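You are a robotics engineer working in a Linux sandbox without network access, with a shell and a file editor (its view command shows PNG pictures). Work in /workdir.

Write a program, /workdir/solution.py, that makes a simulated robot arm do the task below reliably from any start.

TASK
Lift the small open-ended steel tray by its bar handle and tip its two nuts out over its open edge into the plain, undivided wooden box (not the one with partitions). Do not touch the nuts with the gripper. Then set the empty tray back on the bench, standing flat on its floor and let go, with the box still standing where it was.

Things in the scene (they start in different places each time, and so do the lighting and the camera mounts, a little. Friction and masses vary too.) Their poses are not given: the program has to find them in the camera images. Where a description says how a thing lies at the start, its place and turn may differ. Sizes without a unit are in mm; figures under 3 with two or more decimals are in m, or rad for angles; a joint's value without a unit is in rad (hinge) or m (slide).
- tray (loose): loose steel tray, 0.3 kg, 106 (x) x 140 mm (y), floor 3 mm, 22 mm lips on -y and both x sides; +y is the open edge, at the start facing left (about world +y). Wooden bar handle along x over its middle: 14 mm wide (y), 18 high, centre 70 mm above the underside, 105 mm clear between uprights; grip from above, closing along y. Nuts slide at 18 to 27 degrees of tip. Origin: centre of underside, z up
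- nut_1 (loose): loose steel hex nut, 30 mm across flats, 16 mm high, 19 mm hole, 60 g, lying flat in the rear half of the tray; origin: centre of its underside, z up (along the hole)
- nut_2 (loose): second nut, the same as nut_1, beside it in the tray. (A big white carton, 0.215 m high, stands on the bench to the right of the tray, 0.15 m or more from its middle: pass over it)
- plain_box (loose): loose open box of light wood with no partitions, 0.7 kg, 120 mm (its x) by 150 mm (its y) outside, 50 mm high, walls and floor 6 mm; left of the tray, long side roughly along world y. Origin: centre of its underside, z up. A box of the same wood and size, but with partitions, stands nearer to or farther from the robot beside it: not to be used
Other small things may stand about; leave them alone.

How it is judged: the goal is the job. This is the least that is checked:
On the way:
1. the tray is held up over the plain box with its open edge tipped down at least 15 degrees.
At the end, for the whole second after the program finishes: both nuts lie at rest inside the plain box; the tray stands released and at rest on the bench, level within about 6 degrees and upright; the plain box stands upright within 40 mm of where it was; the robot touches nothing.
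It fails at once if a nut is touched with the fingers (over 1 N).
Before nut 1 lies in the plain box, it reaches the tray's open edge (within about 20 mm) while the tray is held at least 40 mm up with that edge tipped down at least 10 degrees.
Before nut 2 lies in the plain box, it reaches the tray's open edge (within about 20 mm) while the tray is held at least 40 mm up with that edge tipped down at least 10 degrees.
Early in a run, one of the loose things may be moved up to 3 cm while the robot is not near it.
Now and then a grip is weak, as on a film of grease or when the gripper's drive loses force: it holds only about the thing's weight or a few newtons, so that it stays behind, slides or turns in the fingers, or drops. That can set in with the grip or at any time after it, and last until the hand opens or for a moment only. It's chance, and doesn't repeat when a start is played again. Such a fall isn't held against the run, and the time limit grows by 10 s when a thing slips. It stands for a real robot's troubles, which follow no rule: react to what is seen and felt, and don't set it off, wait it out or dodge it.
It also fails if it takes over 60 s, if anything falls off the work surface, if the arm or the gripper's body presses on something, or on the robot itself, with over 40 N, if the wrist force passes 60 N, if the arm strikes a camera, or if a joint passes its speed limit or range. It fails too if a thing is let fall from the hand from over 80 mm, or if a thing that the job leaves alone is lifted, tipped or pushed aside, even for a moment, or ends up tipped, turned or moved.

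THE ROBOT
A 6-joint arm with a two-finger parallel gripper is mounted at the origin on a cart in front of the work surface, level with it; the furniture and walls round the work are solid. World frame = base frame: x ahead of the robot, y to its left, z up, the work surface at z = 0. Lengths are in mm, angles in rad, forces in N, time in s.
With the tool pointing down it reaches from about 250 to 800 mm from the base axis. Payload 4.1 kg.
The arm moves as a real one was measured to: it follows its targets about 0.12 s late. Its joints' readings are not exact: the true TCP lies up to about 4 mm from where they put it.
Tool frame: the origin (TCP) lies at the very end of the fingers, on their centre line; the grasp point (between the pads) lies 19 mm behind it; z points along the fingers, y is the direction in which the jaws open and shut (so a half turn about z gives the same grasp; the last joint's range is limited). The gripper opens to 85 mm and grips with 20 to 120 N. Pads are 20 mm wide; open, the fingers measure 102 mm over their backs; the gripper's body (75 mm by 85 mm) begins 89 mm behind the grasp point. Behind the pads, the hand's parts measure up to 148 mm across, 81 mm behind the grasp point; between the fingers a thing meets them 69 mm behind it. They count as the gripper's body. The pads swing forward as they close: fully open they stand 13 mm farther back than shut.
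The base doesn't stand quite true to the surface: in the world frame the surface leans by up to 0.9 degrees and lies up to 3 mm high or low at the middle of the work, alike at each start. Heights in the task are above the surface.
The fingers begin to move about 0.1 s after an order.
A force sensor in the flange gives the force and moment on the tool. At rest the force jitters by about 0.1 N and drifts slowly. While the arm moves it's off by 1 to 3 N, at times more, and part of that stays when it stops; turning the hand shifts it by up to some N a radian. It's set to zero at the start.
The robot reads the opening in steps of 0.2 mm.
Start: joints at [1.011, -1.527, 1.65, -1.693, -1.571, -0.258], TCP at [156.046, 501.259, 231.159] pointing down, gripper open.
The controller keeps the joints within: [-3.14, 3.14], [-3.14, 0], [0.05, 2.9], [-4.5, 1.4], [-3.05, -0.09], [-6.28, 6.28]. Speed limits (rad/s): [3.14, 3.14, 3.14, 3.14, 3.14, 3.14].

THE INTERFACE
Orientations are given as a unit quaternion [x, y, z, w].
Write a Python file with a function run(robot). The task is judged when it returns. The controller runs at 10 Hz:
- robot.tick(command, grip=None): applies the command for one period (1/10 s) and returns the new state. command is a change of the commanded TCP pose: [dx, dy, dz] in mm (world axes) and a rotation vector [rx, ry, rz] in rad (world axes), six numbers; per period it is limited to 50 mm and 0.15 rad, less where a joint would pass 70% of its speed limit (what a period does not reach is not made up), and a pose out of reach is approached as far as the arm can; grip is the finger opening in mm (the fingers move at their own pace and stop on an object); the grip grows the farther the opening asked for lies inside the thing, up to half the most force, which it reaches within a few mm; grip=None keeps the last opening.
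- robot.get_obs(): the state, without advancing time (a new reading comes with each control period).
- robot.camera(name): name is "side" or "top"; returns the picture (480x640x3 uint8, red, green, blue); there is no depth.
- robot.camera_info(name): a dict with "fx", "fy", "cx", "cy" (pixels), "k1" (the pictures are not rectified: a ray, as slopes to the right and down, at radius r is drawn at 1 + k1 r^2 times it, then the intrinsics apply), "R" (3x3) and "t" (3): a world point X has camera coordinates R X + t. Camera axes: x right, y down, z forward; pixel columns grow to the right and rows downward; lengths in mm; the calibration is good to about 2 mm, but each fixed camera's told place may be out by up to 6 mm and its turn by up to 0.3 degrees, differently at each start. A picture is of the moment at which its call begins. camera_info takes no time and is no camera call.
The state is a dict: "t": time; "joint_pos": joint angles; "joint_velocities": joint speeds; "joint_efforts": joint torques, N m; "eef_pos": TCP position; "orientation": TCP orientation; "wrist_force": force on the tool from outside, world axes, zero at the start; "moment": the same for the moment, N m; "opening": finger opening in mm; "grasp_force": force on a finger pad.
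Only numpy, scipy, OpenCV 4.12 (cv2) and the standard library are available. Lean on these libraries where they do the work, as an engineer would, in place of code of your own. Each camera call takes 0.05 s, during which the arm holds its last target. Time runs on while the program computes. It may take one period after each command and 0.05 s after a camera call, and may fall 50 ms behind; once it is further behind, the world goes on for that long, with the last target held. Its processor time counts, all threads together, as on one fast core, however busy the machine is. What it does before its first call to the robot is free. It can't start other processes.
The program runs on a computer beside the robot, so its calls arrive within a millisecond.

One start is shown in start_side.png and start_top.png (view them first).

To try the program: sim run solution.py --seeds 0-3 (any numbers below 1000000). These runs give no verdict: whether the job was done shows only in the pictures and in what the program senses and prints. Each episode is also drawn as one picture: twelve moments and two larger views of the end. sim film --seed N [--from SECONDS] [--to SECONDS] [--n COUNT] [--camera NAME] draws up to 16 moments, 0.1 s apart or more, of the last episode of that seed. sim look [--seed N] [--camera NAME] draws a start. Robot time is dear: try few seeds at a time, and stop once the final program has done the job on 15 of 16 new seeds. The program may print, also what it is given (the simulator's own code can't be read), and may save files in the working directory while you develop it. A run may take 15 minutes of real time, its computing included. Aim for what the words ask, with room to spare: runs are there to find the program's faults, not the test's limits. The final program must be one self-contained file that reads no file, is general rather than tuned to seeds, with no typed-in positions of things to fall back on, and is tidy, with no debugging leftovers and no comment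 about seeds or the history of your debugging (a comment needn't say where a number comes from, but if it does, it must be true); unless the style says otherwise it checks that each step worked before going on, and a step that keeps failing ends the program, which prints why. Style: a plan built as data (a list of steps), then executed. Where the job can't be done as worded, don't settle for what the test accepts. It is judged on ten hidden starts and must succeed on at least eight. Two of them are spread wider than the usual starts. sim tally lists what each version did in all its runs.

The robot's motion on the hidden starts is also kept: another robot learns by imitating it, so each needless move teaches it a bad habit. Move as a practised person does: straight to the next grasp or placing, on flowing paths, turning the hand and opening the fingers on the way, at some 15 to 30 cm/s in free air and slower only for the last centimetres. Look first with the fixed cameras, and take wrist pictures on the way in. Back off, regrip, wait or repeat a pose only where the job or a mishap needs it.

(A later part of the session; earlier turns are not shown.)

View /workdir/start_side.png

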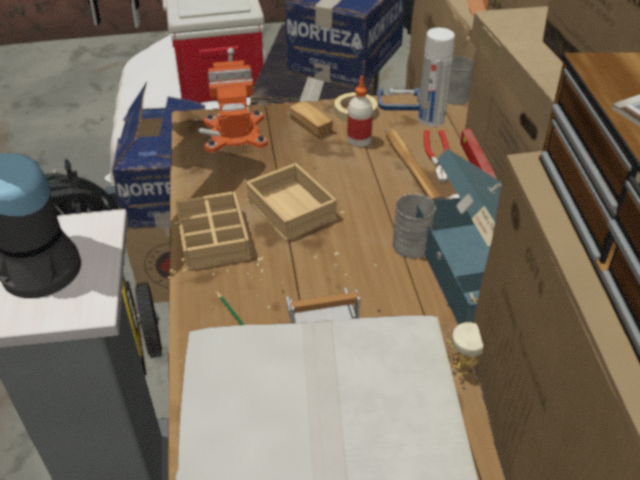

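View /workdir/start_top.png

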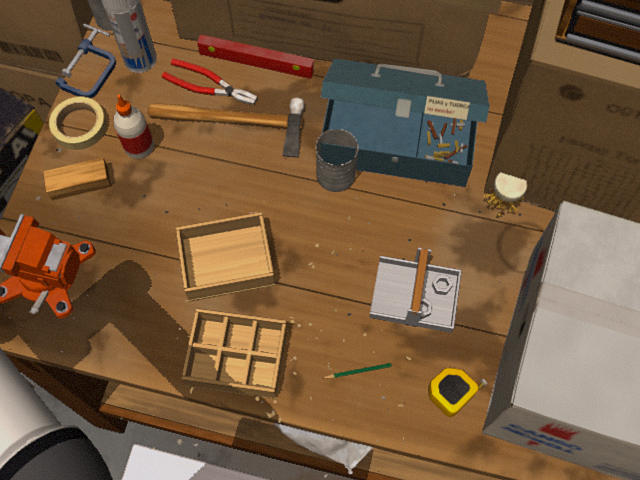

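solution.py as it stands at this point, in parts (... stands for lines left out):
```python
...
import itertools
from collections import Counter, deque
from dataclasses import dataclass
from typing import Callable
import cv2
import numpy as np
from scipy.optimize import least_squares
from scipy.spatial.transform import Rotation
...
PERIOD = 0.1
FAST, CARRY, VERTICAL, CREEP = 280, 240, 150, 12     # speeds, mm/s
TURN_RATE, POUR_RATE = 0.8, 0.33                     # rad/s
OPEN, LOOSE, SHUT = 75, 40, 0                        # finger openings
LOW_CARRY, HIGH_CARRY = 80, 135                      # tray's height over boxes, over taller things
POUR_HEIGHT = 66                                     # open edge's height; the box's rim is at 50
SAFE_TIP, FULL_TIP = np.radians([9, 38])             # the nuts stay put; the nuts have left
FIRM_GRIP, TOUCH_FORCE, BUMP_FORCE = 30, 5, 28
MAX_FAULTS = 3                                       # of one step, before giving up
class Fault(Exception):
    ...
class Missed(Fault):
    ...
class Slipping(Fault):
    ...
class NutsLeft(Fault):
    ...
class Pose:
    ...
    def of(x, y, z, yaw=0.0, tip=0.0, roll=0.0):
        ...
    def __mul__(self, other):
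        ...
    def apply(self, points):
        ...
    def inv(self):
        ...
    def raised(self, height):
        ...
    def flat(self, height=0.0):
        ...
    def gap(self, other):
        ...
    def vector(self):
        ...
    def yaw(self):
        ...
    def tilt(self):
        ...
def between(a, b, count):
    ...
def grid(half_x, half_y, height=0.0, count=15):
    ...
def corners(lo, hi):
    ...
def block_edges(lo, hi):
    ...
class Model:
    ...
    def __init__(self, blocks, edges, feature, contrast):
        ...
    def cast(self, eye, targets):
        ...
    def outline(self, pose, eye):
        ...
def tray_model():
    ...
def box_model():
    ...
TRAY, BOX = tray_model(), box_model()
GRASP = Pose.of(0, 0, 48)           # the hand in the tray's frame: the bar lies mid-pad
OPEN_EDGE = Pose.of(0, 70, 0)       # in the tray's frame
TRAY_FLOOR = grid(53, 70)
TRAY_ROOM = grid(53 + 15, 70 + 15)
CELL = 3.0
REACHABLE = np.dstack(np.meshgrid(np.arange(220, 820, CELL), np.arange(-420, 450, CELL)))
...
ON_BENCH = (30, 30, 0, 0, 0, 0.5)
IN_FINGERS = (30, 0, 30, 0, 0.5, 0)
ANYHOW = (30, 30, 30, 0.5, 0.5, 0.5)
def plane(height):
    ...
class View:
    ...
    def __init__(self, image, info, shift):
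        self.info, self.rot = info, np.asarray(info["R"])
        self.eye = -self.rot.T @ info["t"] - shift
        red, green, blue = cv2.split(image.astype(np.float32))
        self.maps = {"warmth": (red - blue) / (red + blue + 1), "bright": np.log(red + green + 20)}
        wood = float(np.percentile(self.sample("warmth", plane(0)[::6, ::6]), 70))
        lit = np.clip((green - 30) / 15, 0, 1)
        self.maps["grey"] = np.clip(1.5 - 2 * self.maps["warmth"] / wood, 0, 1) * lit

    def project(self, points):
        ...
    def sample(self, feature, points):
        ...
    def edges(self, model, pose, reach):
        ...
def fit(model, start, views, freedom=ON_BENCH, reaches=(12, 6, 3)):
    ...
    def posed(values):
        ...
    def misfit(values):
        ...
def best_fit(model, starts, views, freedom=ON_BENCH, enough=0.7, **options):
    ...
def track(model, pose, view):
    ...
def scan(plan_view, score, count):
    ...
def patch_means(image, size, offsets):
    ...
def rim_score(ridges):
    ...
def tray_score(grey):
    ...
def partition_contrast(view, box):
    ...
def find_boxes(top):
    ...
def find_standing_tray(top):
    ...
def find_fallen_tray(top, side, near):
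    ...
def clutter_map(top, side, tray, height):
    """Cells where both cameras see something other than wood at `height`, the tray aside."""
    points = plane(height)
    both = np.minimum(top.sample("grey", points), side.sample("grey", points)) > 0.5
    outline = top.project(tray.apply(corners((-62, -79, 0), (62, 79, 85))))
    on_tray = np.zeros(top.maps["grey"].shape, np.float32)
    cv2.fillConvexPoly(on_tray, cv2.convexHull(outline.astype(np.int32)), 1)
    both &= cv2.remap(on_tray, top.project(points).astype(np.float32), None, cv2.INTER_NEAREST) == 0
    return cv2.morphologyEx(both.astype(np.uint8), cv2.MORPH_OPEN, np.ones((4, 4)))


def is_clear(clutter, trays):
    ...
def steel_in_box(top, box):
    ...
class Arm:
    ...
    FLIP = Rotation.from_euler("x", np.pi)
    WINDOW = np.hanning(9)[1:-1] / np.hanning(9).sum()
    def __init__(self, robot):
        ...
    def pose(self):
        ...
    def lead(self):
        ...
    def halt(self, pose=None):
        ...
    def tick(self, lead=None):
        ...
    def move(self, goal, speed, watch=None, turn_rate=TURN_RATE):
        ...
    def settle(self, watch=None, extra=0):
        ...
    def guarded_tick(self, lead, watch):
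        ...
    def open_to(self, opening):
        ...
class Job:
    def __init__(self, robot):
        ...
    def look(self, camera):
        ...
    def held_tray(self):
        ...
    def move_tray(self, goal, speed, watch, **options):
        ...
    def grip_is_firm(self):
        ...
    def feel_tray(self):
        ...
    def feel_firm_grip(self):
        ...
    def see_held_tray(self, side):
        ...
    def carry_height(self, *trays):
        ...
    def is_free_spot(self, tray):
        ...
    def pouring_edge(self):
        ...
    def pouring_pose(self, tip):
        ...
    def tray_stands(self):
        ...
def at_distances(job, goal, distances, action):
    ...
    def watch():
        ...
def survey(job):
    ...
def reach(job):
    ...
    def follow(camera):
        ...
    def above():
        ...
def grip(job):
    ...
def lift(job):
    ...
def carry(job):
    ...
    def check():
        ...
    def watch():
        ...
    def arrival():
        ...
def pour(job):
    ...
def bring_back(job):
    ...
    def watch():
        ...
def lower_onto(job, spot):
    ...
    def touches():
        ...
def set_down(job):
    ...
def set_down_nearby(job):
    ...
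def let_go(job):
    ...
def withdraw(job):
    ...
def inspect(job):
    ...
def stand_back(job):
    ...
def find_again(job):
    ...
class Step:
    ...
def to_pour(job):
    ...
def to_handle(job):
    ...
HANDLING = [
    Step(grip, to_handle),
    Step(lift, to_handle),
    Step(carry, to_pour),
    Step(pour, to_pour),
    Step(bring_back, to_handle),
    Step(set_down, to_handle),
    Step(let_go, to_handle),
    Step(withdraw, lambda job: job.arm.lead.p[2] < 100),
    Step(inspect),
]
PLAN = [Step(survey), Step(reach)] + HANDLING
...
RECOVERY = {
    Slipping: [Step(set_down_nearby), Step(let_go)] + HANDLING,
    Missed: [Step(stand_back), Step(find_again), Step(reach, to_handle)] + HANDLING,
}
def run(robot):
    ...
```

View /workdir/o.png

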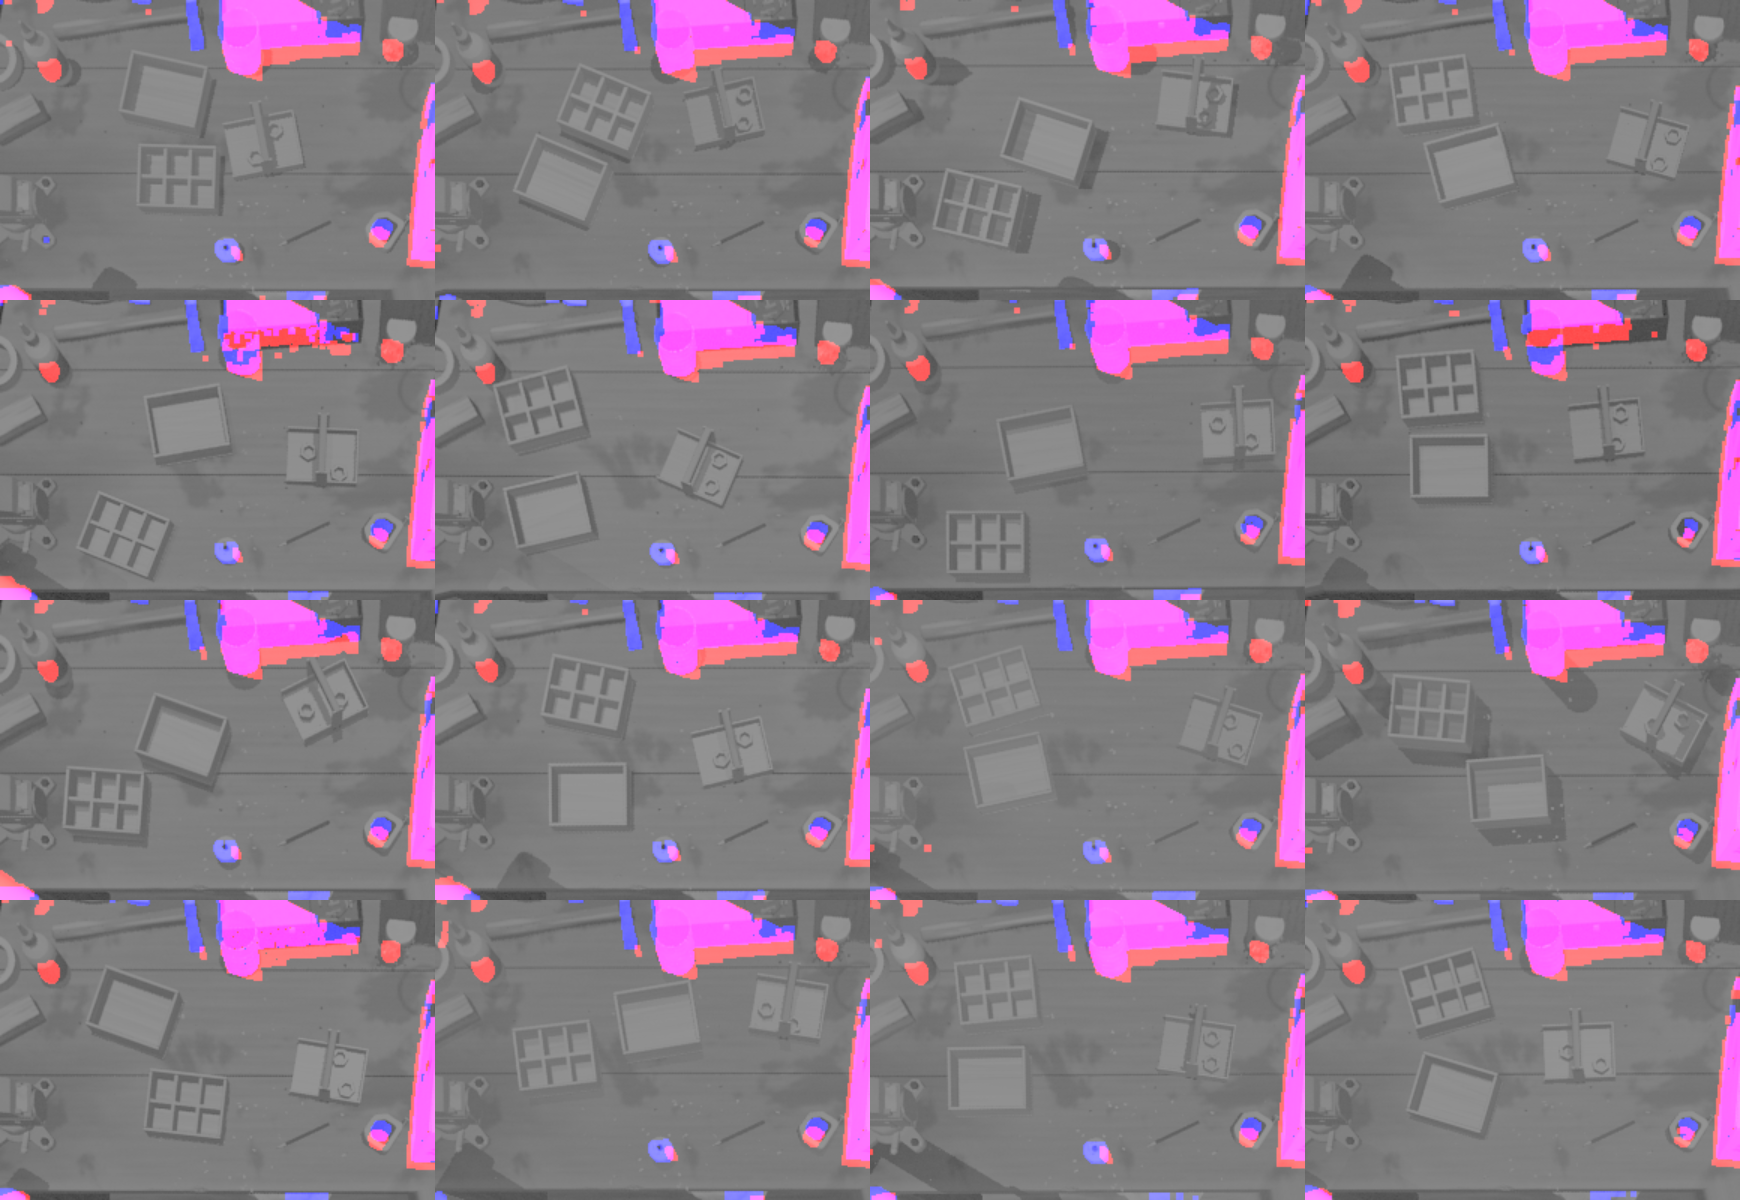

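```bash
cd /workdir; python3 - <<'E'
s=open('solution.py').read()
s=s.replace('''        lit = np.clip((green - 30) / 15, 0, 1)
        self.maps["grey"] = np.clip(1.5 - 2 * self.maps["warmth"] / wood, 0, 1) * lit
''','''        self.maps["not wood"] = np.clip(1.5 - 2 * self.maps["warmth"] / wood, 0, 1)
        self.maps["grey"] = self.maps["not wood"] * np.clip((green - 30) / 15, 0, 1)
''')
s=s.replace('''np.minimum(top.sample("grey", points), side.sample("grey", points)) > 0.5''','''np.minimum(top.sample("not wood", points), side.sample("not wood", points)) > 0.5''')
s=s.replace("corners((-62, -79, 0), (62, 79, 85))","TRAY.points * 1.08")
open('solution.py','w').write(s)
E
python3 mkdev.py; sim run dev.py --seeds 4-7
```

```text
seed 4: ran (8.52 s, 0.12 s of it while the program computed)
  peaks (forces smoothed over 0.04 s; joint_speed as a share of its limit): {'wrist_N': 7.56, 'joint_speed': 0.24}
  printed:
       fit t=0.2 survey side TRAY (477 -78 0.0 | -20.0 -0.0 0.0) -> (477 -81 0.0 | -23.3 -0.0 0.0) q0.94 14ms
       fit t=0.2 survey side BOX (382 208 0.0 | 12.9 -0.0 0.0) -> (384 205 0.0 | 13.1 -0.0 0.0) q0.65 9ms
       fit t=1.8 reach top TRAY (478 -82 0.0 | -23.3 -0.0 0.0) -> (478 -82 0.0 | -23.3 -0.0 0.0) q0.94 12ms
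       fit t=2.4 reach top TRAY (478 -82 0.0 | -23.3 -0.0 0.0) -> (478 -82 0.0 | -23.1 -0.0 0.0) q0.85 14ms
       fit t=2.8 reach side TRAY (478 -82 0.0 | -23.3 -0.0 0.0) -> (478 -79 0.0 | -22.5 -0.0 0.0) q0.73 14ms
       fit t=4.2 grip top BOX (383 207 0.0 | 12.9 -0.0 0.0) -> (383 207 0.0 | 12.9 -0.0 0.0) q0.80 7ms
    4.7 s, lift: the grip has gone weak
    6.9 s, set_down_nearby: the tray did not meet the bench
    7.0 s, set_down_nearby: the tray did not meet the bench
    7.1 s, set_down_nearby: the tray did not meet the bench
    Giving up: the step 'set_down_nearby' keeps failing.
    survey@0.0 reach@0.0 grip@3.3 lift@4.3 set_down_nearby@4.7 set_down_nearby@6.9 set_down_nearby@7.0 end 7.1167 bias None inhand (-0 -0 -48.0 | -0.0 -0.0 0.0)
    /workdir/logs/1799214277738403684.pkl
seed 5: ran (14.12 s, 0.33 s of it while the program computed)
  peaks (forces smoothed over 0.04 s; joint_speed as a share of its limit): {'wrist_N': 31.34, 'joint_speed': 0.27}
  printed:
       fit t=0.2 survey side TRAY (499 -198 0.0 | -0.0 -0.0 0.0) -> (501 -199 0.0 | -2.4 -0.0 0.0) q0.90 13ms
       fit t=0.2 survey side BOX (555 62 0.0 | 9.8 -0.0 0.0) -> (554 70 0.0 | 9.9 -0.0 0.0) q0.56 27ms
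       fit t=2.2 reach top TRAY (500 -196 0.0 | -2.4 -0.0 0.0) -> (500 -196 0.0 | -2.4 -0.0 0.0) q0.90 12ms
       fit t=2.9 reach top TRAY (500 -196 0.0 | -2.4 -0.0 0.0) -> (500 -196 0.0 | -2.3 -0.0 0.0) q0.84 14ms
       fit t=3.3 reach side TRAY (500 -196 0.0 | -2.4 -0.0 0.0) -> (501 -193 0.0 | -1.4 -0.0 0.0) q0.35 77ms
       fit t=4.7 grip top BOX (554 65 0.0 | 9.8 -0.0 0.0) -> (554 65 0.0 | 9.7 -0.0 0.0) q0.88 8ms
       fit t=5.9 carry side TRAY (509 -172 75.1 | -0.8 1.2 0.0) -> (509 -172 75.5 | -0.8 1.2 -1.0) q0.70 13ms
       fit t=5.9 carry side BOX (554 65 0.0 | 9.8 -0.0 0.0) -> (554 65 0.0 | 10.0 -0.0 0.0) q0.53 48ms
       fit t=6.5 pour side TRAY (544 -73 79.4 | 5.6 5.9 0.1) -> (543 -73 79.5 | 5.6 5.9 -1.4) q0.77 12ms
       fit t=9.9 bring_back side TRAY (535 -87 95.0 | 4.2 1.4 0.1) -> (535 -87 95.8 | 4.2 1.4 -1.5) q0.78 13ms
    steel 1346.2603878116342
    Done.
    survey@0.0 reach@0.0 grip@3.8 lift@4.8 carry@5.3 pour@6.4 bring_back@8.6 set_down@10.0 let_go@11.2 withdraw@11.5 inspect@12.0 end 12.6667 bias 0.3539157868780194 inhand (0 0 -47.8 | -0.0 -0.0 0.0)
    /workdir/logs/1799214282744672346.pkl
seed 6: ran (15.17 s, 0.17 s of it while the program computed)
  peaks (forces smoothed over 0.04 s; joint_speed as a share of its limit): {'wrist_N': 10.87, 'joint_speed': 0.27}
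  printed:
       fit t=0.2 survey side TRAY (550 -291 0.0 | -0.0 -0.0 0.0) -> (549 -288 0.0 | 3.2 -0.0 0.0) q0.93 12ms
       fit t=0.2 survey side BOX (509 95 0.0 | 11.2 -0.0 0.0) -> (514 100 0.0 | 10.9 -0.0 0.0) q0.65 10ms
       fit t=2.6 reach top TRAY (551 -286 0.0 | 3.2 -0.0 0.0) -> (551 -286 0.0 | 3.2 -0.0 0.0) q0.93 11ms
       fit t=3.2 reach top TRAY (551 -286 0.0 | 3.2 -0.0 0.0) -> (551 -286 0.0 | 3.2 -0.0 0.0) q0.80 10ms
       fit t=3.6 reach side TRAY (551 -286 0.0 | 3.2 -0.0 0.0) -> (551 -251 0.0 | -2.6 -0.0 0.0) q0.17 47ms
       fit t=5.0 grip top BOX (512 96 0.0 | 11.2 -0.0 0.0) -> (512 96 0.0 | 11.0 -0.0 0.0) q0.57 44ms
       fit t=6.3 carry side TRAY (547 -239 78.3 | 4.4 1.4 0.0) -> (543 -239 86.4 | 4.4 1.4 -0.9) q0.54 13ms
       fit t=6.3 carry side BOX (512 96 0.0 | 11.2 -0.0 0.0) -> (512 96 0.0 | 10.5 -0.0 0.0) q0.59 43ms
       fit t=7.1 pour side TRAY (530 -50 80.1 | 9.3 6.8 0.1) -> (531 -50 82.3 | 9.3 6.8 -1.9) q0.81 14ms
       fit t=10.6 bring_back side TRAY (535 -95 96.3 | 7.9 1.4 0.1) -> (535 -95 104.4 | 7.9 1.4 -2.2) q0.79 11ms
    steel None
    Done.
    survey@0.0 reach@0.0 grip@4.1 lift@5.1 carry@5.6 pour@7.1 bring_back@9.2 set_down@11.0 let_go@12.3 withdraw@12.6 inspect@13.1 end 13.7083 bias 7.0 inhand (-3 0 -50.5 | -0.0 -0.0 -2.3)
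    /workdir/logs/1799214281486366621.pkl
seed 7: ran (14.32 s, 0.23 s of it while the program computed)
  peaks (forces smoothed over 0.04 s; joint_speed as a share of its limit): {'wrist_N': 6.18, 'joint_speed': 0.27}
  printed:
       fit t=0.2 survey side TRAY (556 -154 0.0 | 5.0 -0.0 0.0) -> (555 -155 0.0 | 5.9 -0.0 0.0) q0.94 12ms
       fit t=0.2 survey side BOX (470 147 0.0 | 0.7 -0.0 0.0) -> (465 146 0.0 | 0.6 -0.0 0.0) q0.67 10ms
       fit t=2.2 reach top TRAY (553 -155 0.0 | 5.9 -0.0 0.0) -> (553 -155 0.0 | 5.9 -0.0 0.0) q0.93 9ms
       fit t=2.8 reach top TRAY (553 -155 0.0 | 5.9 -0.0 0.0) -> (553 -155 0.0 | 5.9 -0.0 0.0) q0.77 13ms
       fit t=3.2 reach side TRAY (553 -155 0.0 | 5.9 -0.0 0.0) -> (552 -146 0.0 | 5.6 -0.0 0.0) q0.53 69ms
       fit t=4.7 grip top BOX (468 147 0.0 | 0.7 -0.0 0.0) -> (468 147 0.0 | 0.7 -0.0 0.0) q0.82 9ms
       fit t=5.8 carry side TRAY (542 -120 75.2 | 5.0 1.1 0.0) -> (539 -120 83.3 | 5.0 1.1 -1.7) q0.80 10ms
       fit t=5.8 carry side BOX (468 147 0.0 | 0.7 -0.0 0.0) -> (468 147 0.0 | 0.6 -0.0 0.0) q0.67 6ms
       fit t=6.5 pour side TRAY (493 5 80.2 | 2.2 6.2 0.1) -> (492 6 84.4 | 2.2 6.2 -1.2) q0.66 13ms
       fit t=9.9 bring_back side TRAY (505 -14 95.6 | 2.8 1.4 0.1) -> (505 -14 103.7 | 2.8 1.4 -1.6) q0.66 14ms
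    steel 1349.3767313019391
    Done.
    survey@0.0 reach@0.0 grip@3.7 lift@4.8 carry@5.3 pour@6.4 bring_back@8.6 set_down@10.1 let_go@11.4 withdraw@11.7 inspect@12.2 end 12.8667 bias 7.0 inhand (-3 0 -48.6 | -0.0 -0.0 0.0)
    /workdir/logs/1799214281732835296.pkl
seed 4 drawn, picture: /workdir/pics/film_26_4.png
seed 5 drawn, picture: /workdir/pics/film_26_5.png
seed 6 drawn, picture: /workdir/pics/film_26_6.png
seed 7 drawn, picture: /workdir/pics/film_26_7.png
4 run
```

```bash
cd /workdir; cat > lg.py <<'E'
import pickle,sys,glob,numpy as np
from solution import *
def load(k): return pickle.load(open(glob.glob('/workdir/logs/*%s*.pkl'%k)[0],'rb'))
def pic(d,i):
    n,s,o,b=d['pics'][i];im=cv2.imdecode(b,1);return im,View(im,d['info'][n],d['shifts'][n]),o
if __name__=='__main__':
  d=load(sys.argv[1])
  for s,o in d['L']:
    if float(sys.argv[2])<=o['t']<=float(sys.argv[3]): print('%.2f'%o['t'],s,o['eef_pos'].round(1),o['wrist_force'].round(1),o['moment'].round(2),round(o['opening'],1),round(o['grasp_force'],1))
E
python3 lg.py 738403684 3.5 7.2; python3 lg.py 744672346 3.5 5.2;python3 lg.py 744672346 9.8 12
python3 - <<'E'
from lg import *
out=[]
for k in ('732835296','486366621'):
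  d=load(k);row=[]
  for i,p in enumerate(d['pics']):
    if p[0]=='side' and p[1] in('carry','pour','bring_back'):
        im,v,o=pic(d,i);h=Pose(o['eef_pos'],Rotation.from_quat(o['orientation'])*Arm.FLIP)*GRASP.inv()
        t,q=fit(TRAY,h,[v],IN_FINGERS)
        c=v.project(h.raised(35).p).astype(int);a=cv2.resize(im[c[1]-50:c[1]+50,c[0]-50:c[0]+50,::-1],None,fx=6,fy=6,interpolation=cv2.INTER_CUBIC)
        for u in v.project(t.apply(TRAY.outline(t,v.eye)[0])): cv2.circle(a,tuple(((u-c+50.5)*6).astype(int)),2,(0,255,0),-1)
        row.append(a)
  out.append(np.hstack(row))
cv2.imwrite('o.png',np.vstack(out))
E
```

View /workdir/o.png

```text
3.57 grip [477.9 -82.1  74.7] [2.7 4.2 0.6] [ 0.11 -0.06 -0.05] 75.0 0.0
3.67 grip [477.8 -82.1  63.9] [ 1.1  4.6 -0.6] [ 0.14 -0.05 -0.05] 75.0 0.0
3.77 grip [477.8 -82.1  55.9] [ 1.8  5.4 -0.3] [ 0.15 -0.05 -0.06] 75.0 0.0
3.87 grip [477.8 -82.1  51.2] [ 1.7  4.5 -0.2] [ 0.13 -0.05 -0.05] 75.0 0.0
3.97 grip [477.8 -82.1  48.9] [ 1.5  4.3 -0.2] [ 0.11 -0.05 -0.05] 61.6 0.0
4.07 grip [477.8 -82.1  48.2] [ 1.4  4.3 -0.2] [ 0.12 -0.05 -0.05] 46.7 0.0
4.17 grip [477.8 -82.1  48. ] [1.5 4.  0.6] [ 0.11 -0.05 -0.04] 31.6 0.0
4.32 grip [478.  -82.2  48.3] [1.5 4.2 6.2] [ 0.28  0.09 -0.02] 11.2 60.8
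4.42 lift [478.  -82.1  48.3] [3.  3.7 0.3] [ 0.06 -0.39 -0.02] 11.2 60.2
4.52 lift [477.6 -82.   48.7] [ 1.7  3.9 -3.8] [ 0.03 -0.11 -0.02] 11.2 59.1
4.62 lift [477.6 -82.   51.4] [ 1.7  4.6 -3.2] [ 0.11 -0.05 -0.03] 12.5 31.9
4.72 lift [477.6 -82.   57.2] [ 1.9  4.4 -3.5] [ 0.1  -0.05 -0.04] 12.5 27.6
4.82 set_down_nearby [477.9 -82.2  64.5] [ 2.1  3.9 -0.5] [ 0.06 -0.02 -0.03] 12.5 23.2
4.92 set_down_nearby [478.  -82.2  66. ] [1.4 5.2 2.7] [ 0.19  0.24 -0.04] 11.9 29.9
5.02 set_down_nearby [478.2 -82.3  64.8] [2.  4.9 3.7] [ 0.12 -0.04 -0.05] 11.9 31.5
5.12 set_down_nearby [478.2 -82.3  61.7] [1.5 4.4 3.6] [ 0.12 -0.03 -0.04] 11.9 33.8
5.22 set_down_nearby [478.2 -82.3  57.8] [2.6 4.4 4.8] [ 0.14 -0.05 -0.04] 11.9 37.1
5.32 set_down_nearby [478.2 -82.3  54.1] [1.9 4.4 5.8] [ 0.16 -0.05 -0.05] 11.9 40.7
5.42 set_down_nearby [478.1 -82.2  51.1] [1.9 5.6 4.1] [ 0.18 -0.07 -0.04] 12.5 32.3
5.52 set_down_nearby [478.1 -82.2  49.1] [2.3 4.8 3.9] [ 0.17 -0.07 -0.03] 12.5 31.5
5.62 set_down_nearby [478.1 -82.2  47.8] [1.6 5.1 3.8] [ 0.17 -0.05 -0.04] 12.7 31.5
5.72 set_down_nearby [478.1 -82.2  46.6] [1.9 4.8 4.3] [ 0.18 -0.05 -0.03] 12.7 31.5
5.82 set_down_nearby [478.1 -82.2  45.4] [1.5 4.6 4.2] [ 0.19 -0.06 -0.04] 12.7 31.4
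5.92 set_down_nearby [478.1 -82.2  44.2] [1.4 4.7 3.9] [ 0.19 -0.05 -0.04] 12.7 31.4
6.02 set_down_nearby [478.1 -82.2  43. ] [2.1 5.1 4. ] [ 0.2  -0.08 -0.03] 12.9 31.4
6.12 set_down_nearby [478.1 -82.2  41.8] [1.8 4.8 3.2] [ 0.2  -0.09 -0.03] 12.9 31.4
6.22 set_down_nearby [478.1 -82.2  40.6] [2.5 4.8 4.2] [ 0.2  -0.08 -0.03] 12.9 31.4
6.32 set_down_nearby [478.1 -82.2  39.4] [1.6 4.  4.7] [ 0.18 -0.06 -0.03] 12.9 31.4
6.42 set_down_nearby [478.1 -82.2  38.2] [2.  3.7 4.5] [ 0.18 -0.07 -0.02] 13.0 31.4
6.52 set_down_nearby [478.1 -82.2  37. ] [1.8 4.8 4.4] [ 0.21 -0.07 -0.03] 13.0 31.4
6.62 set_down_nearby [478.1 -82.2  35.7] [1.8 4.7 4.6] [ 0.2  -0.08 -0.03] 13.0 31.4
6.72 set_down_nearby [478.1 -82.2  34.5] [2.3 4.3 3.5] [ 0.21 -0.11 -0.03] 13.0 31.4
6.82 set_down_nearby [478.1 -82.2  33.3] [2.5 5.1 3.6] [ 0.25 -0.1  -0.05] 13.0 31.4
6.92 set_down_nearby [478.1 -82.2  32.1] [2.5 4.6 4.2] [ 0.23 -0.11 -0.03] 13.2 31.4
7.02 set_down_nearby [478.1 -82.2  31.1] [2.2 4.6 4. ] [ 0.23 -0.11 -0.03] 13.2 31.4
7.12 set_down_nearby [478.1 -82.2  30.8] [2.  4.5 3.9] [ 0.24 -0.08 -0.03] 13.2 31.4
3.57 reach [ 484.5 -163.5  129.9] [ 3.6 -1.4  0.9] [-0.09 -0.19 -0.09] 75.0 0.0
3.67 reach [ 492.1 -179.3  122.4] [ 3.5 -1.3 -0.2] [-0.18 -0.24 -0.08] 75.0 0.0
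3.77 reach [ 497.  -189.4  112.4] [ 3.6 -2.8  0.9] [-0.18 -0.2  -0.06] 75.0 0.0
3.87 grip [ 499.4 -194.3  100.4] [ 3.7 -1.9  0.1] [-0.12 -0.18 -0.07] 75.0 0.0
3.97 grip [ 500.2 -196.    87.3] [ 3.  -0.9  1.4] [-0.06 -0.13 -0.07] 75.0 0.0
4.07 grip [ 500.4 -196.3   74.6] [ 2.9 -0.9  0.4] [-0.08 -0.15 -0.06] 75.0 0.0
4.17 grip [ 500.3 -196.3   63.8] [ 2.5 -1.3  0.4] [-0.07 -0.14 -0.07] 75.0 0.0
4.27 grip [ 500.3 -196.3   55.9] [ 3.1 -0.8 -0. ] [-0.06 -0.18 -0.07] 75.0 0.0
4.37 grip [ 500.3 -196.3   51.2] [ 3.5 -1.2  0.6] [-0.06 -0.15 -0.07] 75.0 0.0
4.47 grip [ 500.3 -196.3   48.9] [ 2.9 -0.3  0.8] [-0.02 -0.16 -0.09] 61.6 0.0
4.57 grip [ 500.3 -196.3   48.1] [ 3.3 -1.2  0.8] [-0.06 -0.18 -0.09] 46.7 0.0
4.67 grip [ 500.4 -196.4   48. ] [ 3.4 -1.   1. ] [-0.07 -0.19 -0.1 ] 31.6 0.0
4.82 grip [ 500.5 -196.5   48.3] [ 3.1 -0.9  5.8] [-0.1 -0.1 -0.1] 11.3 61.0
4.92 lift [ 500.5 -196.5   48.4] [ 4.3 -2.   1. ] [-0.33 -0.43 -0.07] 11.3 60.4
5.02 lift [ 500.2 -196.3   48.8] [ 3.6 -1.  -2.9] [-0.22 -0.21 -0.09] 11.3 59.9
5.12 lift [ 500.1 -196.1   51.3] [ 3.2 -0.1 -3. ] [ 0.01 -0.19 -0.09] 12.3 37.7
9.87 bring_back [535.1 -85.5 143.2] [ 2.6 -0.4 -2.1] [-0.   -0.19 -0.05] 10.8 65.6
10.02 bring_back [ 528.  -108.9  140.3] [ 3.6 -0.1 -1.5] [ 0.13 -0.29 -0.07] 10.8 65.6
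10.12 set_down [ 522.2 -127.7  137.6] [ 3.8 -0.1 -2.4] [-0.02 -0.25 -0.09] 10.8 65.6
10.22 set_down [ 515.6 -148.3  133.9] [ 4.  -1.2 -2.8] [-0.13 -0.23 -0.1 ] 10.8 65.6
10.32 set_down [ 509.7 -166.8  128.7] [ 2.4 -0.9 -2.5] [-0.19 -0.18 -0.09] 10.8 65.6
10.42 set_down [ 505.1 -181.   121. ] [ 2.8 -0.8 -2.3] [-0.17 -0.14 -0.09] 10.8 65.6
10.52 set_down [ 502.2 -190.1  110.7] [ 1.2 -1.1 -2.2] [-0.17 -0.1  -0.07] 10.8 65.6
10.62 set_down [ 500.8 -194.5   98.1] [ 2.9 -1.2 -2.3] [-0.14 -0.12 -0.06] 10.8 65.6
10.72 set_down [ 500.2 -196.    84.5] [ 3.5 -2.  -2.9] [-0.17 -0.2  -0.07] 10.8 65.6
10.82 set_down [ 500.  -196.2   72. ] [ 3.6 -0.5 -3. ] [-0.06 -0.21 -0.1 ] 10.8 65.6
10.92 set_down [ 499.9 -196.2   62. ] [ 2.4 -1.1 -2.2] [-0.06 -0.16 -0.07] 10.8 65.6
11.02 set_down [ 499.9 -196.2   55.4] [ 2.5 -1.5 -2.5] [-0.1  -0.18 -0.06] 10.8 65.6
11.12 set_down [ 499.9 -196.2   51.4] [ 3.1 -0.6  1.2] [-0.13 -0.08 -0.08] 10.8 66.0
11.22 set_down [ 500.7 -196.8   50.6] [-2.9  2.9 28. ] [ 0.83  1.73 -0.1 ] 10.8 69.2
11.32 let_go [ 501.1 -197.1   50.7] [-1.3  2.4 22.7] [ 0.61  1.34 -0.11] 10.8 68.5
11.42 let_go [ 500.7 -196.7   50.4] [ 3.2 -0.5 -0.1] [-0.06 -0.19 -0.08] 24.2 0.0
11.52 let_go [ 500.7 -196.8   50.6] [ 2.9 -0.8 -0.1] [-0.08 -0.18 -0.08] 39.3 0.0
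11.62 withdraw [ 500.7 -196.8   50.7] [ 3.3 -0.7  0.3] [-0.07 -0.18 -0.08] 49.9 0.0
11.72 withdraw [ 500.7 -196.8   51.5] [ 2.5 -1.2  0.3] [-0.07 -0.15 -0.07] 50.1 0.0
11.82 withdraw [ 500.6 -196.7   54.2] [ 1.9 -1.5 -0.3] [-0.08 -0.13 -0.04] 50.1 0.0
11.92 withdraw [ 500.6 -196.7   60. ] [ 3.2 -1.7 -0.5] [-0.09 -0.2  -0.09] 50.1 0.0
```

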